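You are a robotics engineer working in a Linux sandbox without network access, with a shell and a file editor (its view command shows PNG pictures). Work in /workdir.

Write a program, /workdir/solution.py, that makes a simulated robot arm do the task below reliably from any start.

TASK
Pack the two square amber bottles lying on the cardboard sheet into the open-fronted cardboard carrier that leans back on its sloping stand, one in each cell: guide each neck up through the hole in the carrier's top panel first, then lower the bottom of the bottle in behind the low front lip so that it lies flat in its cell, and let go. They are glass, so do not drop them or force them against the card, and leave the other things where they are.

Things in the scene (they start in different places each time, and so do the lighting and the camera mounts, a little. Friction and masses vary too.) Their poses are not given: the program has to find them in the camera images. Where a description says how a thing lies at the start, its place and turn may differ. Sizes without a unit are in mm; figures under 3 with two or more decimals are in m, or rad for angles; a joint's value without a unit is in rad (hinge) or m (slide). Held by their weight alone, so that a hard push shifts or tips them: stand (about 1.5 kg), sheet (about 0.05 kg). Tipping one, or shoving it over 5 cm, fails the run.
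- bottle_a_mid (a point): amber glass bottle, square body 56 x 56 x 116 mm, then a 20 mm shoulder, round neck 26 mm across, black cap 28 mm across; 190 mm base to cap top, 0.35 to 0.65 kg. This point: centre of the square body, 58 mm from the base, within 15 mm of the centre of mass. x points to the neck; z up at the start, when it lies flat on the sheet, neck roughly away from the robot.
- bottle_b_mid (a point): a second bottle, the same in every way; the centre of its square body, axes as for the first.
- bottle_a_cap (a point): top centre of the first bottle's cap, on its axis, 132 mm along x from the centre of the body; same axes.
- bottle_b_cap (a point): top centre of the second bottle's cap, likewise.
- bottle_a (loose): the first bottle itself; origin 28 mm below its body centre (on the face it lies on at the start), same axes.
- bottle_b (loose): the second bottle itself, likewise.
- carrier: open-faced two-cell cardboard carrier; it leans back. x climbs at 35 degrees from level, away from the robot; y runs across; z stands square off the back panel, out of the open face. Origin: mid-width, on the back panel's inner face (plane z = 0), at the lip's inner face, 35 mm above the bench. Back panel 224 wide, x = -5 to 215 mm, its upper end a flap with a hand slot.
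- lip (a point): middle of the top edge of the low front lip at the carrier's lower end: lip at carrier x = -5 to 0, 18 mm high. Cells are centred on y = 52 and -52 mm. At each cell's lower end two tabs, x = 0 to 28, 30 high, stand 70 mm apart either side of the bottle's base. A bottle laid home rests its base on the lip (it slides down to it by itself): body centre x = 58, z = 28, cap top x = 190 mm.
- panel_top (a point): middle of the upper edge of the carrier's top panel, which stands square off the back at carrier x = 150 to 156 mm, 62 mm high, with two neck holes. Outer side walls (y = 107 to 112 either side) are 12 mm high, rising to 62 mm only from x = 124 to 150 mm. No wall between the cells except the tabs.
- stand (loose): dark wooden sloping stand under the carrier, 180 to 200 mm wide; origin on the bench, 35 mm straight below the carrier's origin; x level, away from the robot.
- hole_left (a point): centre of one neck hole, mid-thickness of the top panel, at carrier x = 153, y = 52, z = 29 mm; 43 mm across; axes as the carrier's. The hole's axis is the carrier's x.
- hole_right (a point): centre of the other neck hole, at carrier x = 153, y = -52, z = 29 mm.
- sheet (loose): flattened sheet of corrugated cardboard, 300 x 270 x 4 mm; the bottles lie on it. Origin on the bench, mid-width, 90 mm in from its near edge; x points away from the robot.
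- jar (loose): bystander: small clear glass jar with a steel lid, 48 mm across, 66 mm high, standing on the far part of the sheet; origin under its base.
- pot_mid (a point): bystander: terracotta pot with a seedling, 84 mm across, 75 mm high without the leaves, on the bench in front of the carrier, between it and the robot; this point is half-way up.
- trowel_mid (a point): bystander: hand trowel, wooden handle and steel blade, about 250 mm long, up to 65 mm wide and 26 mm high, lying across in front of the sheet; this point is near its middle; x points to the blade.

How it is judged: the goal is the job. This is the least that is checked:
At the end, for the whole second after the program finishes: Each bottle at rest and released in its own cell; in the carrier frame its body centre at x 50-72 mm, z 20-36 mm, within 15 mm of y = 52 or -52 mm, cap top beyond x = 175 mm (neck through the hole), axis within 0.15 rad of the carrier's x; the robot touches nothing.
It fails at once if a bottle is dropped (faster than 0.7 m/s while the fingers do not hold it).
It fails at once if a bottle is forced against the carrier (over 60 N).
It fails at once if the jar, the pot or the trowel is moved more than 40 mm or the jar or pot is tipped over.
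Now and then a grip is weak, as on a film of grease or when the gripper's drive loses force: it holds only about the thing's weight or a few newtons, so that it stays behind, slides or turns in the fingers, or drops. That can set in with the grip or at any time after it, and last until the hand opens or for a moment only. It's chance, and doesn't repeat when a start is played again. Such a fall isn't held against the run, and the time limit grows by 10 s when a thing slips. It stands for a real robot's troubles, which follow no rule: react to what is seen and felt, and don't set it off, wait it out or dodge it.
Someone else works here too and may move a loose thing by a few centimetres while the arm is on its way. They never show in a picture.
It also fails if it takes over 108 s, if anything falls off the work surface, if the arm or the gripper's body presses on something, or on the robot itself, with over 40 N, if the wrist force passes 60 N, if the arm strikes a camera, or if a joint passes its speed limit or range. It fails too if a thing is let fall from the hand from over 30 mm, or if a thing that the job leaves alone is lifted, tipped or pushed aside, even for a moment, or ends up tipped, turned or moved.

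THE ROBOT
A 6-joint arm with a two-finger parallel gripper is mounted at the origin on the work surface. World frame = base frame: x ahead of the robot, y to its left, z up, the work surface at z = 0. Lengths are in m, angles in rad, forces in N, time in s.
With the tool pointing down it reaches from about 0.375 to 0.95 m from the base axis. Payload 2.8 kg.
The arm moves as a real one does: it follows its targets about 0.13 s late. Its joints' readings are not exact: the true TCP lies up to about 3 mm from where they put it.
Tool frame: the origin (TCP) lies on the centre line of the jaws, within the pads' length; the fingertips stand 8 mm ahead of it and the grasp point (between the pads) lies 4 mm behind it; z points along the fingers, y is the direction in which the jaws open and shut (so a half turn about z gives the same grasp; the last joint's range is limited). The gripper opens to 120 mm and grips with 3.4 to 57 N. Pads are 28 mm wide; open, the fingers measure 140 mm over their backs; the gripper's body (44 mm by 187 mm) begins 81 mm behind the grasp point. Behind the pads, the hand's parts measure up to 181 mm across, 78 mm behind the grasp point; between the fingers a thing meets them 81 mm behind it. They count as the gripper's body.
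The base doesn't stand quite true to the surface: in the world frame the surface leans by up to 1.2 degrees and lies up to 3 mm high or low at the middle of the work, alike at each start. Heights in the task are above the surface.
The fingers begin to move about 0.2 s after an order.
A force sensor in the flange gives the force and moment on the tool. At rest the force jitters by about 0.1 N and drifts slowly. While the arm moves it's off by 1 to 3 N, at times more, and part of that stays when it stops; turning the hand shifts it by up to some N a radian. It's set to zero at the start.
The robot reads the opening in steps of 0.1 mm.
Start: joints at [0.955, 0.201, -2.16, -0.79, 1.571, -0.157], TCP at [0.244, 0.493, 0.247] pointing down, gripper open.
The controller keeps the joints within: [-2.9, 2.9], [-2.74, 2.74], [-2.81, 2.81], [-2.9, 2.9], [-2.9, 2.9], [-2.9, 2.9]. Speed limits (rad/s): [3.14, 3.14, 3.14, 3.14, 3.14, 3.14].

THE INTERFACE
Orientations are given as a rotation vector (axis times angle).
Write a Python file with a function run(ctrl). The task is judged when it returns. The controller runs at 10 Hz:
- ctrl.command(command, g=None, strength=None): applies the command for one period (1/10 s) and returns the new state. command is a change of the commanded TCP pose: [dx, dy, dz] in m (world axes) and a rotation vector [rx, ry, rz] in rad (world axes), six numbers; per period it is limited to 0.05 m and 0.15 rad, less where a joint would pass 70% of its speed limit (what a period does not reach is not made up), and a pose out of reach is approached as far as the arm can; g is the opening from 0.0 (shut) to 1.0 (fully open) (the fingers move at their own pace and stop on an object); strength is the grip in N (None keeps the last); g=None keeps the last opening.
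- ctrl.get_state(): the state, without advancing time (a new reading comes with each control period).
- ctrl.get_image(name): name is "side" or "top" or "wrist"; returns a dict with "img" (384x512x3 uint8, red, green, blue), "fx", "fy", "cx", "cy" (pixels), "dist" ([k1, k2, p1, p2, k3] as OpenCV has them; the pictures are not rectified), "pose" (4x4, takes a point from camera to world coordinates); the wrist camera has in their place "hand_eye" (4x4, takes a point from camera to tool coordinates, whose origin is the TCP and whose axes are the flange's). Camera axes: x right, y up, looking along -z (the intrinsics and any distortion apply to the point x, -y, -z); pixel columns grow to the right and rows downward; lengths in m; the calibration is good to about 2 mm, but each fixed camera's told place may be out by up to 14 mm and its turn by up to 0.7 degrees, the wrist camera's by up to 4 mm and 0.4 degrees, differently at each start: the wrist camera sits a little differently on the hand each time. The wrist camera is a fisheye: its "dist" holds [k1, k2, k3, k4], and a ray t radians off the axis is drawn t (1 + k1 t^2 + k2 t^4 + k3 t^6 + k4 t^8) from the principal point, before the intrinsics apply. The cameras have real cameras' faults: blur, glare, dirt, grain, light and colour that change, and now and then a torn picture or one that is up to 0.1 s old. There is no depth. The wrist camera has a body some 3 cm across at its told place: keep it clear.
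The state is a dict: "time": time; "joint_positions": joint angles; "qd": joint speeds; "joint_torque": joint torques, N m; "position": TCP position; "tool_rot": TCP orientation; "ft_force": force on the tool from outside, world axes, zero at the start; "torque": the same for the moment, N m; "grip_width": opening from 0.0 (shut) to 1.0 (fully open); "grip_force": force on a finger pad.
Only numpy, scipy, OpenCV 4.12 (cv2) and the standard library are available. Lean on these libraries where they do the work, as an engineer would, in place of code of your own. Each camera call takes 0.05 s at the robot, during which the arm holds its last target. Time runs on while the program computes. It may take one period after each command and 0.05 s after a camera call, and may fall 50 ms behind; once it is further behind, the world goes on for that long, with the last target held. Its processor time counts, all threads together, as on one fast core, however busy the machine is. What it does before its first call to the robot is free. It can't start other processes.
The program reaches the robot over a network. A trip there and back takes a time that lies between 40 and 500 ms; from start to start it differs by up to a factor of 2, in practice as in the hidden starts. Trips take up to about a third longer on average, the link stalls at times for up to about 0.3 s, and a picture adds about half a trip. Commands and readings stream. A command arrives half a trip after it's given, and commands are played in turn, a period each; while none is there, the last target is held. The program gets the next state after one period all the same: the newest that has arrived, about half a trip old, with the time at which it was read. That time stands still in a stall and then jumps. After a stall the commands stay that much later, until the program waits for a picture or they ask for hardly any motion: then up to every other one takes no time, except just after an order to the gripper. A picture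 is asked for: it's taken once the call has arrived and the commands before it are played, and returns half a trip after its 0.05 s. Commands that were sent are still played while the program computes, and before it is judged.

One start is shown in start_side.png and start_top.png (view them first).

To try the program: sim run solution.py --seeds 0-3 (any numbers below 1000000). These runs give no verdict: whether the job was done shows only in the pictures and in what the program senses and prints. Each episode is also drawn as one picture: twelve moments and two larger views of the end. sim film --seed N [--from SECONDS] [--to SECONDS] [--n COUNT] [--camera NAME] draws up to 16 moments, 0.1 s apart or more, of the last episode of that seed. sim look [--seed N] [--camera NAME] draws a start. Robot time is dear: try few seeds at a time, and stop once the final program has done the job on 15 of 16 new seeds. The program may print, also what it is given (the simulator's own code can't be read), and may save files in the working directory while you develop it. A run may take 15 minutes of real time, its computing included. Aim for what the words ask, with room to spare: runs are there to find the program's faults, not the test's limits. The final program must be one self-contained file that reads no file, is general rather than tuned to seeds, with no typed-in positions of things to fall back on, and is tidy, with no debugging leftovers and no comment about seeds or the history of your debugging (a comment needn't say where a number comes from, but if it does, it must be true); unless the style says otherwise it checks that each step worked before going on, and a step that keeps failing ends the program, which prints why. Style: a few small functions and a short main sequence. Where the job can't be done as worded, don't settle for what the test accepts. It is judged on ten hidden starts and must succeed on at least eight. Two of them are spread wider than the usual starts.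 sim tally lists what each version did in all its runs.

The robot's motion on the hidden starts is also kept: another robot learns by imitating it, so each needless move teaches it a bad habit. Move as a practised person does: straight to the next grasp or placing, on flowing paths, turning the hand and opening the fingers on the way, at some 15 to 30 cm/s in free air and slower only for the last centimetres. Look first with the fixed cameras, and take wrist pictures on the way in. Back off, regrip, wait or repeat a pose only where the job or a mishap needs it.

View /workdir/start_side.png

View /workdir/start_top.png

```bash
cd /workdir; ls -la; sim --help; sim run --help; sim look --help; sim film --help; nproc; python3 -c "import sys,numpy,scipy,cv2;print(sys.version,numpy.__version__,scipy.__version__,cv2.__version__)"; pip list 2>/dev/null
```

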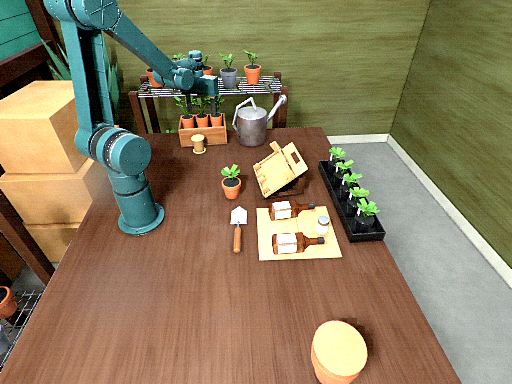

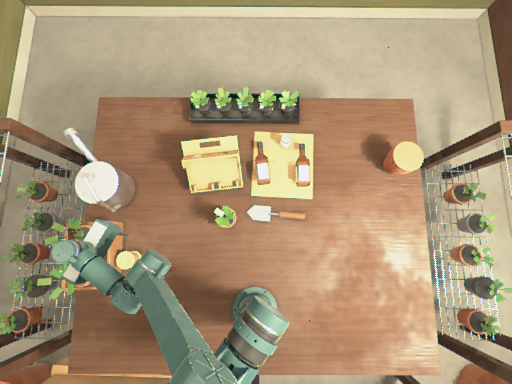

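```text
total 716
drwxr-xr-x  3 agent agent   4096 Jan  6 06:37 .
drwxr-xr-x 23 root  root    4096 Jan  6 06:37 ..
drwxr-xr-x  2 agent agent   4096 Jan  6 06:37 pics
-rw-r--r--  1 agent agent 413423 Jan  1  1970 start_side.png
-rw-r--r--  1 agent agent 306962 Jan  1  1970 start_top.png
usage: sim [-h] {run,look,film,tally} ...

positional arguments:
  {run,look,film,tally}

options:
  -h, --help            show this help message and exit
usage: sim run [-h] [--seeds SEEDS] [--film] program

positional arguments:
  program

options:
  -h, --help     show this help message and exit
  --seeds SEEDS
  --film
usage: sim look [-h] [--seed SEED] [--camera CAMERA]

options:
  -h, --help       show this help message and exit
  --seed SEED
  --camera CAMERA
usage: sim film [-h] [--seed SEED] [--from START] [--to STOP] [--n N]
                [--camera CAMERA]

options:
  -h, --help       show this help message and exit
  --seed SEED
  --from START
  --to STOP
  --n N
  --camera CAMERA
4
3.13.15 (main, Aug  5 2026, 12:25:43) [GCC 15.3.0] 2.3.5 1.16.1 4.12.0
```

```bash
cd /workdir; python3 -c "
import cv2
a=cv2.imread('start_side.png');b=cv2.imread('start_top.png')
a=cv2.resize(a[125:275,200:380],None,fx=5,fy=5,interpolation=cv2.INTER_CUBIC);b=cv2.resize(b[100:250,160:340],None,fx=5,fy=5,interpolation=cv2.INTER_CUBIC)
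cv2.imwrite('/tmp/z.png',cv2.hconcat([a,b]))"; sim look --seed 1; sim look --seed 1 --camera wrist; sim tally; ls pics
```

View /tmp/z.png

```text
picture: /workdir/pics/look_1.png
picture: /workdir/pics/look_2.png
no runs yet
look_1.png
look_2.png
```

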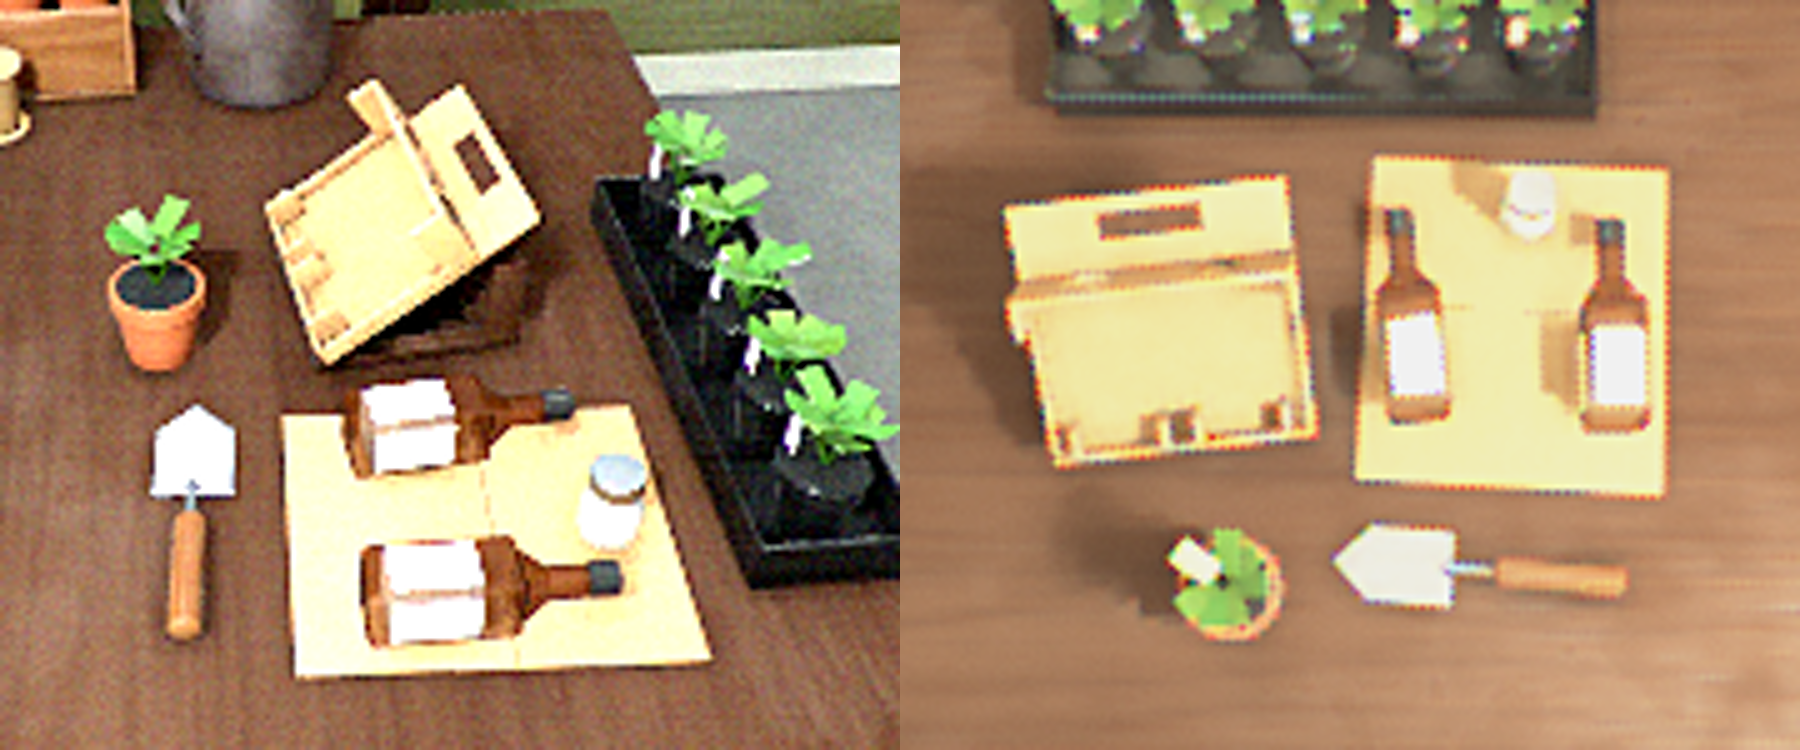

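View /workdir/pics/look_1.png

View /workdir/pics/look_2.png

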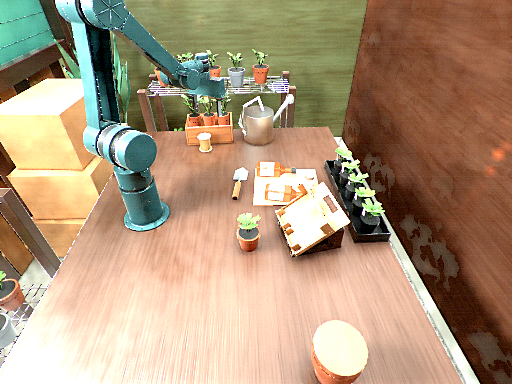

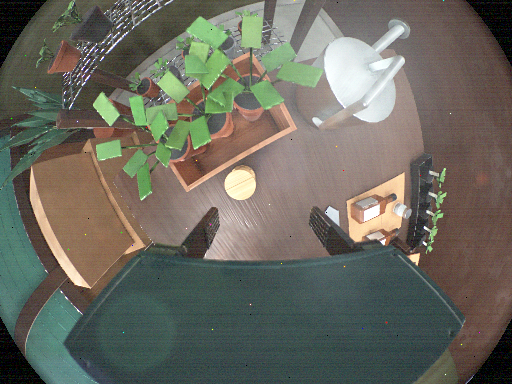

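```bash
cd /workdir; mkdir -p dev/looks; for s in $(seq 0 23); do for c in top side; do p=$(sim look --seed $s --camera $c | awk '{print $2}'); mv $p dev/looks/${c}_$s.png; done; done
python3 -c "
import cv2,numpy as np
for c,(y0,y1,x0,x1) in dict(top=(90,250,150,360),side=(130,290,190,400)).items():
  ims=[cv2.resize(cv2.imread(f'dev/looks/{c}_{s}.png')[y0:y1,x0:x1],None,fx=1.6,fy=1.6,interpolation=cv2.INTER_CUBIC) for s in range(24)]
  cv2.imwrite(f'/tmp/{c}.png',cv2.vconcat([cv2.hconcat(ims[i*6:i*6+6]) for i in range(4)]))
"
```

View /tmp/top.png

View /tmp/side.png

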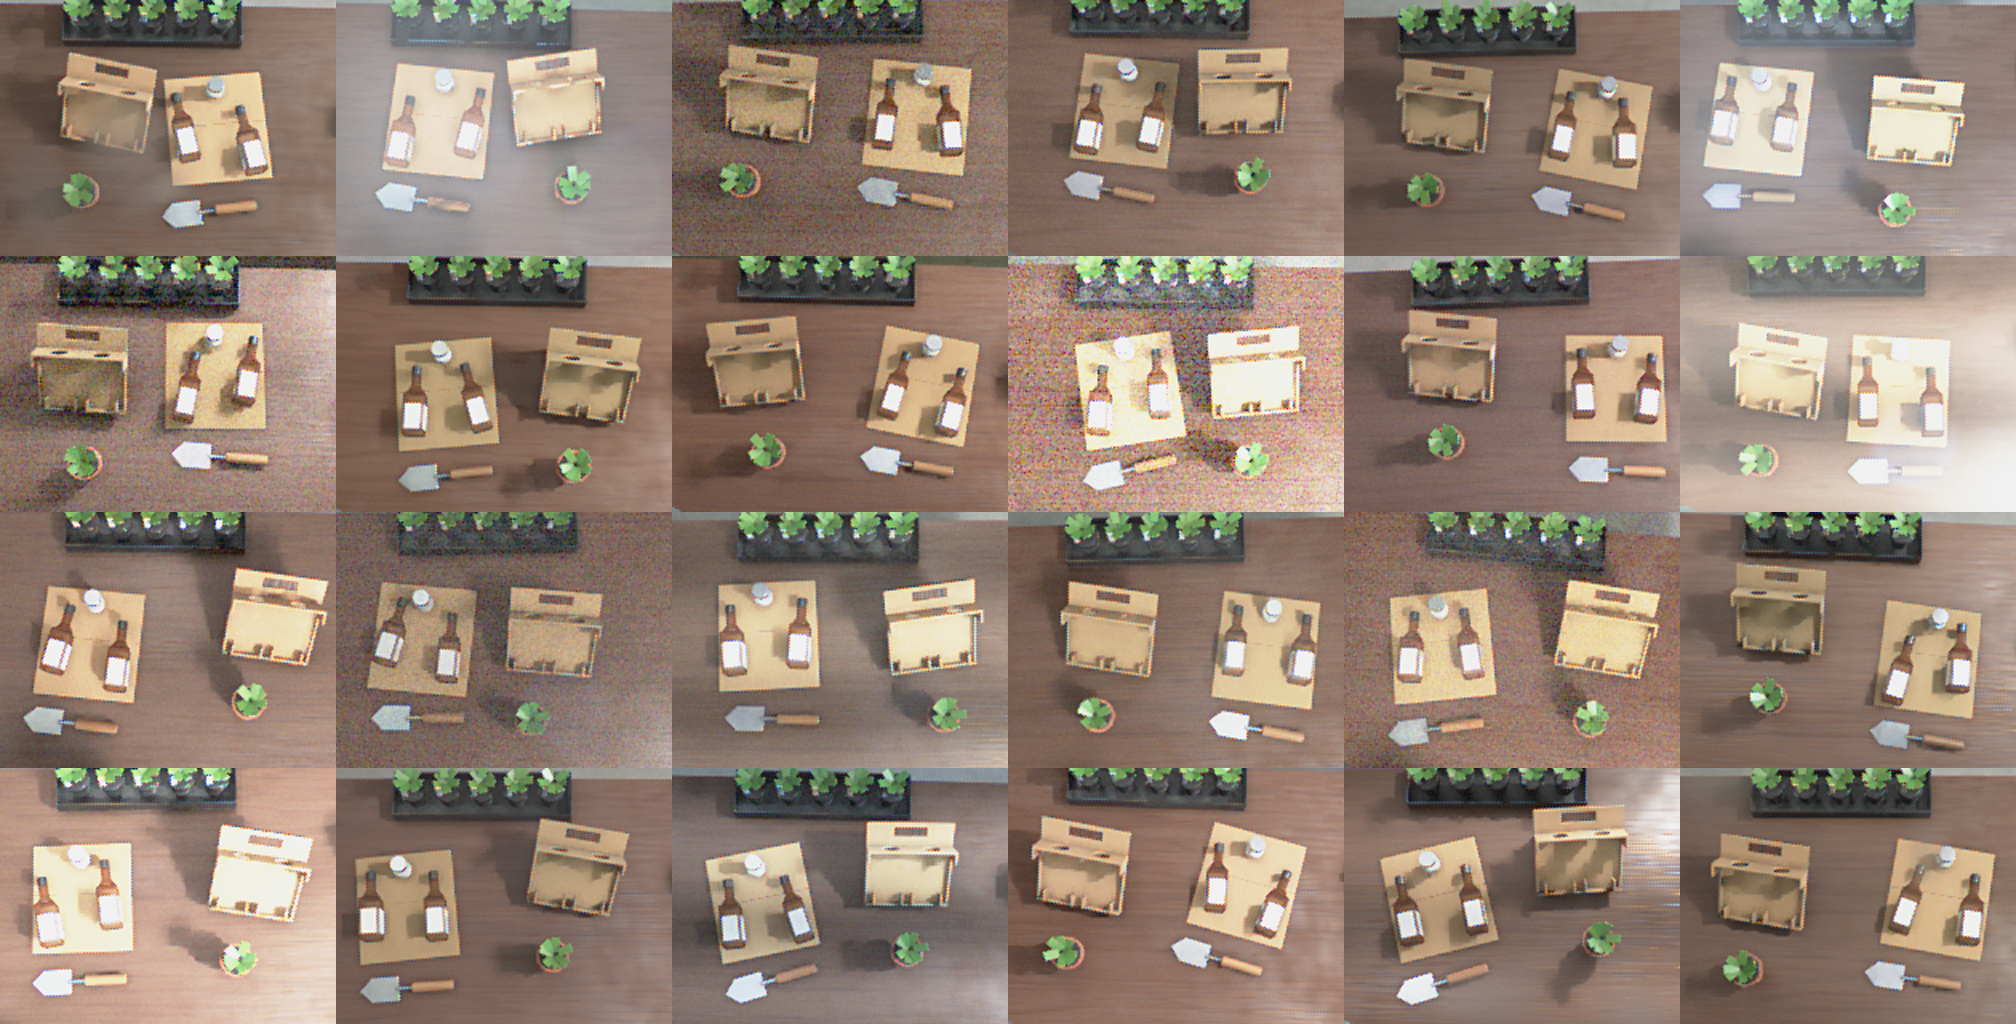

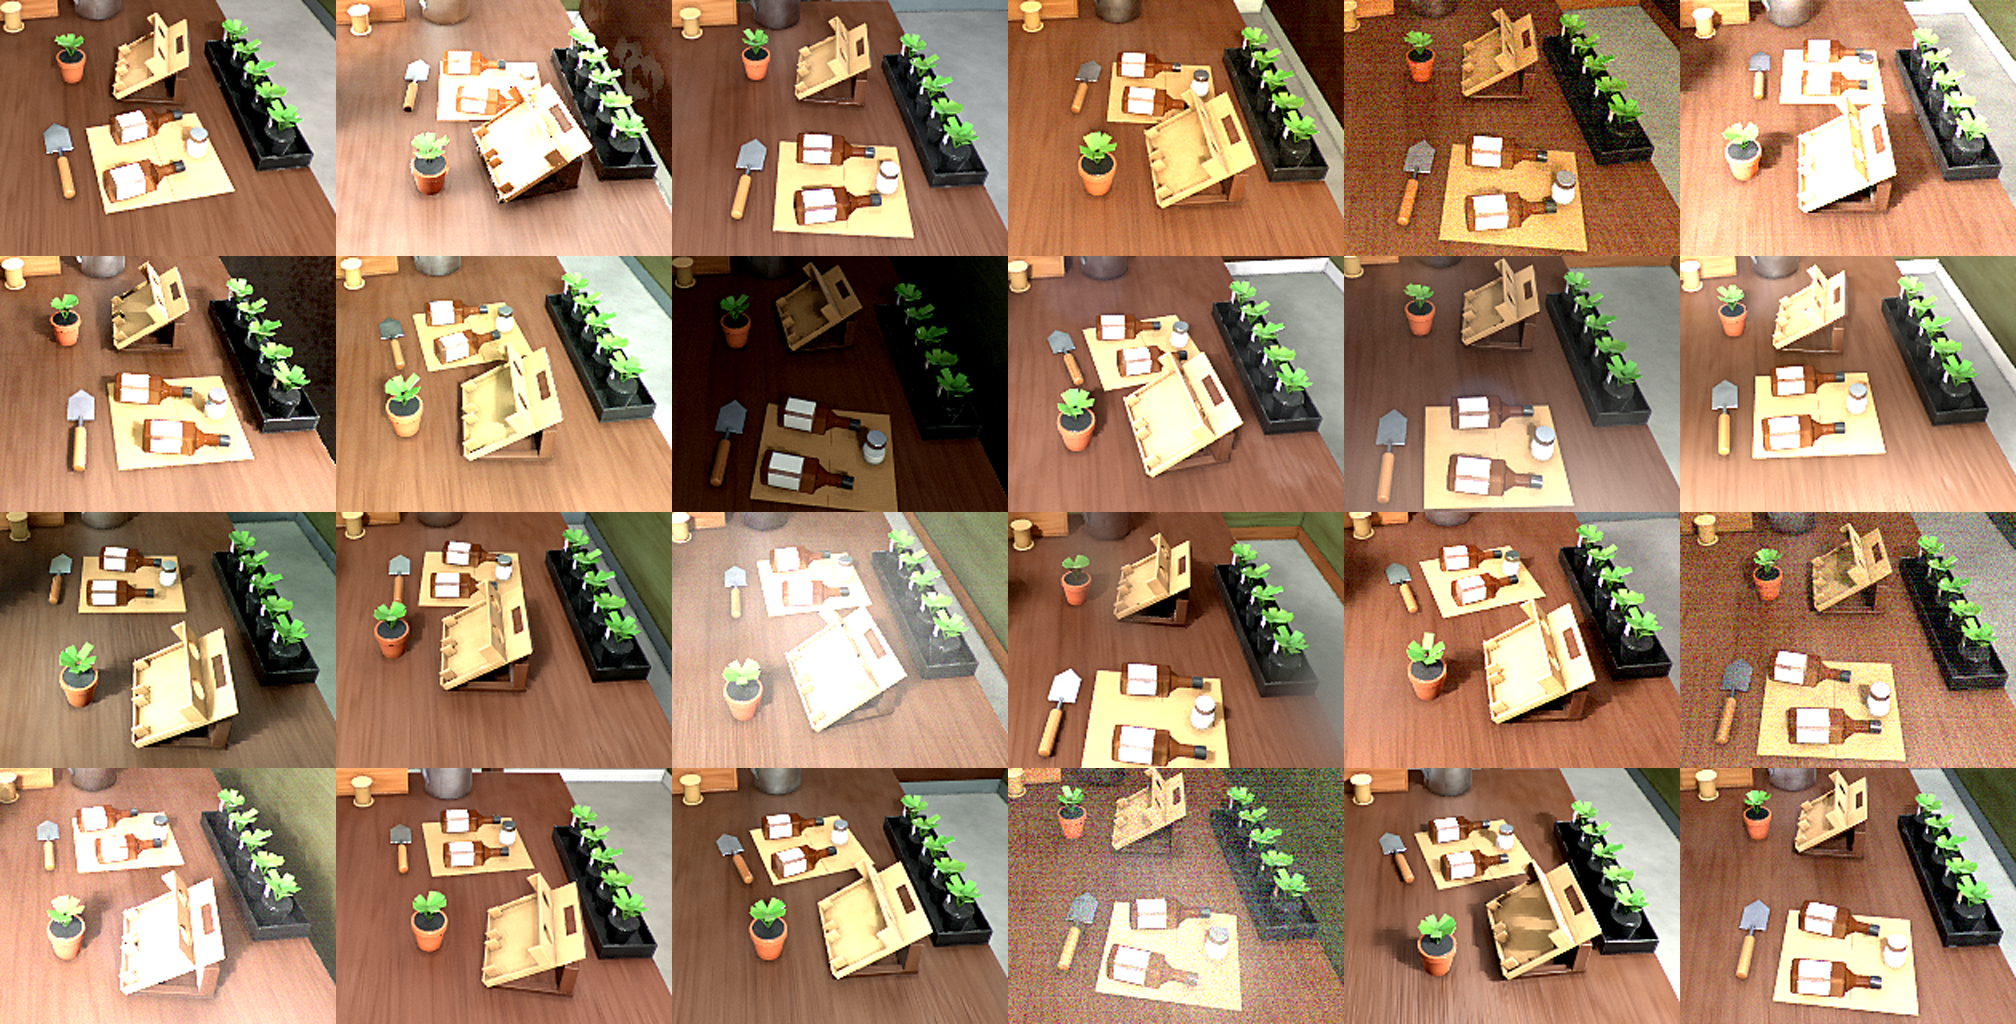

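```bash
cd /workdir; mkdir -p dev/data; cat > dev/probe0.py <<'E'
import numpy as np, pickle, time
def run(ctrl):
    np.set_printoptions(precision=4,suppress=True)
    s=ctrl.get_state(); print(s)
    for n in ['top','side','wrist']:
        d=ctrl.get_image(n); print(n,{k:v for k,v in d.items() if k!='img'}, ctrl.get_state()['time'])
    for i in range(5):
        print(ctrl.command([0,0,0,0,0,0])['time'])
    print([a for a in dir(ctrl) if not a.startswith('_')])
E
sim run dev/probe0.py --seeds 0
```

```text
seed 0: ran (2.54 s)
  peaks (forces smoothed over 0.04 s; joint_speed as a share of its limit): {'wrist_N': 1.11, 'joint_speed': 0.01}
  printed:
    {'time': 0.0, 'joint_positions': array([ 0.9547,  0.2058, -2.1671, -0.7855,  1.5709, -0.1574]), 'qd': array([ 0.0005,  0.0133, -0.0248,  0.0155, -0.0034, -0.0002]), 'joint_torque': array([ -0.3986, -23.4571,  14.9841,  -3.8186,  -0.0116,   0.0093]), 'position': array([0.2407, 0.4892, 0.2398]), 'tool_rot': array([ 2.6628,  1.6548, -0.024 ]), 'ft_force': array([0., 0., 0.]), 'torque': array([-0.0001, -0.0007,  0.0004]), 'grip_force': 0.0, 'grip_width': 0.9998334443704197}
    top {'fx': 292.944, 'fy': 292.98400000000004, 'cx': 257.092, 'cy': 187.996, 'dist': array([-0.033 ,  0.0374,  0.0003, -0.0001, -0.013 ]), 'pose': array([[ 0.0052,  0.9858, -0.1681,  0.2863],
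           [-0.9998,  0.0021, -0.0185, -0.0352],
           [-0.0179,  0.1682,  0.9856,  1.2644],
           [ 0.    ,  0.    ,  0.    ,  1.    ]])} 0.1667
    side {'fx': 293.08000000000004, 'fy': 293.168, 'cx': 257.48400000000004, 'cy': 186.324, 'dist': array([-0.0326,  0.0369, -0.0002, -0.0002, -0.0128]), 'pose': array([[ 0.9953,  0.0781, -0.0569,  0.4092],
           [-0.093 ,  0.6128, -0.7848, -0.9212],
           [-0.0264,  0.7864,  0.6172,  0.8327],
           [ 0.    ,  0.    ,  0.    ,  1.    ]])} 0.3917
    wrist {'fx': 138.37333333333333, 'fy': 138.37333333333333, 'cx': 255.5, 'cy': 191.5, 'dist': array([ 0.1158, -0.0274,  0.    ,  0.    ]), 'hand_eye': array([[-0.0006,  0.9582,  0.2861,  0.0808],
           [ 1.    ,  0.0004,  0.0009, -0.0141],
           [ 0.0007,  0.2861, -0.9582, -0.1543],
           [ 0.    ,  0.    ,  0.    ,  1.    ]])} 0.6167
    0.7083
    0.8167
    0.9167
    1.025
    1.1167
    ['MotionError', 'command', 'get_image', 'get_state']
seed 0 drawn, picture: /workdir/pics/film_1_0.png
1 run
```

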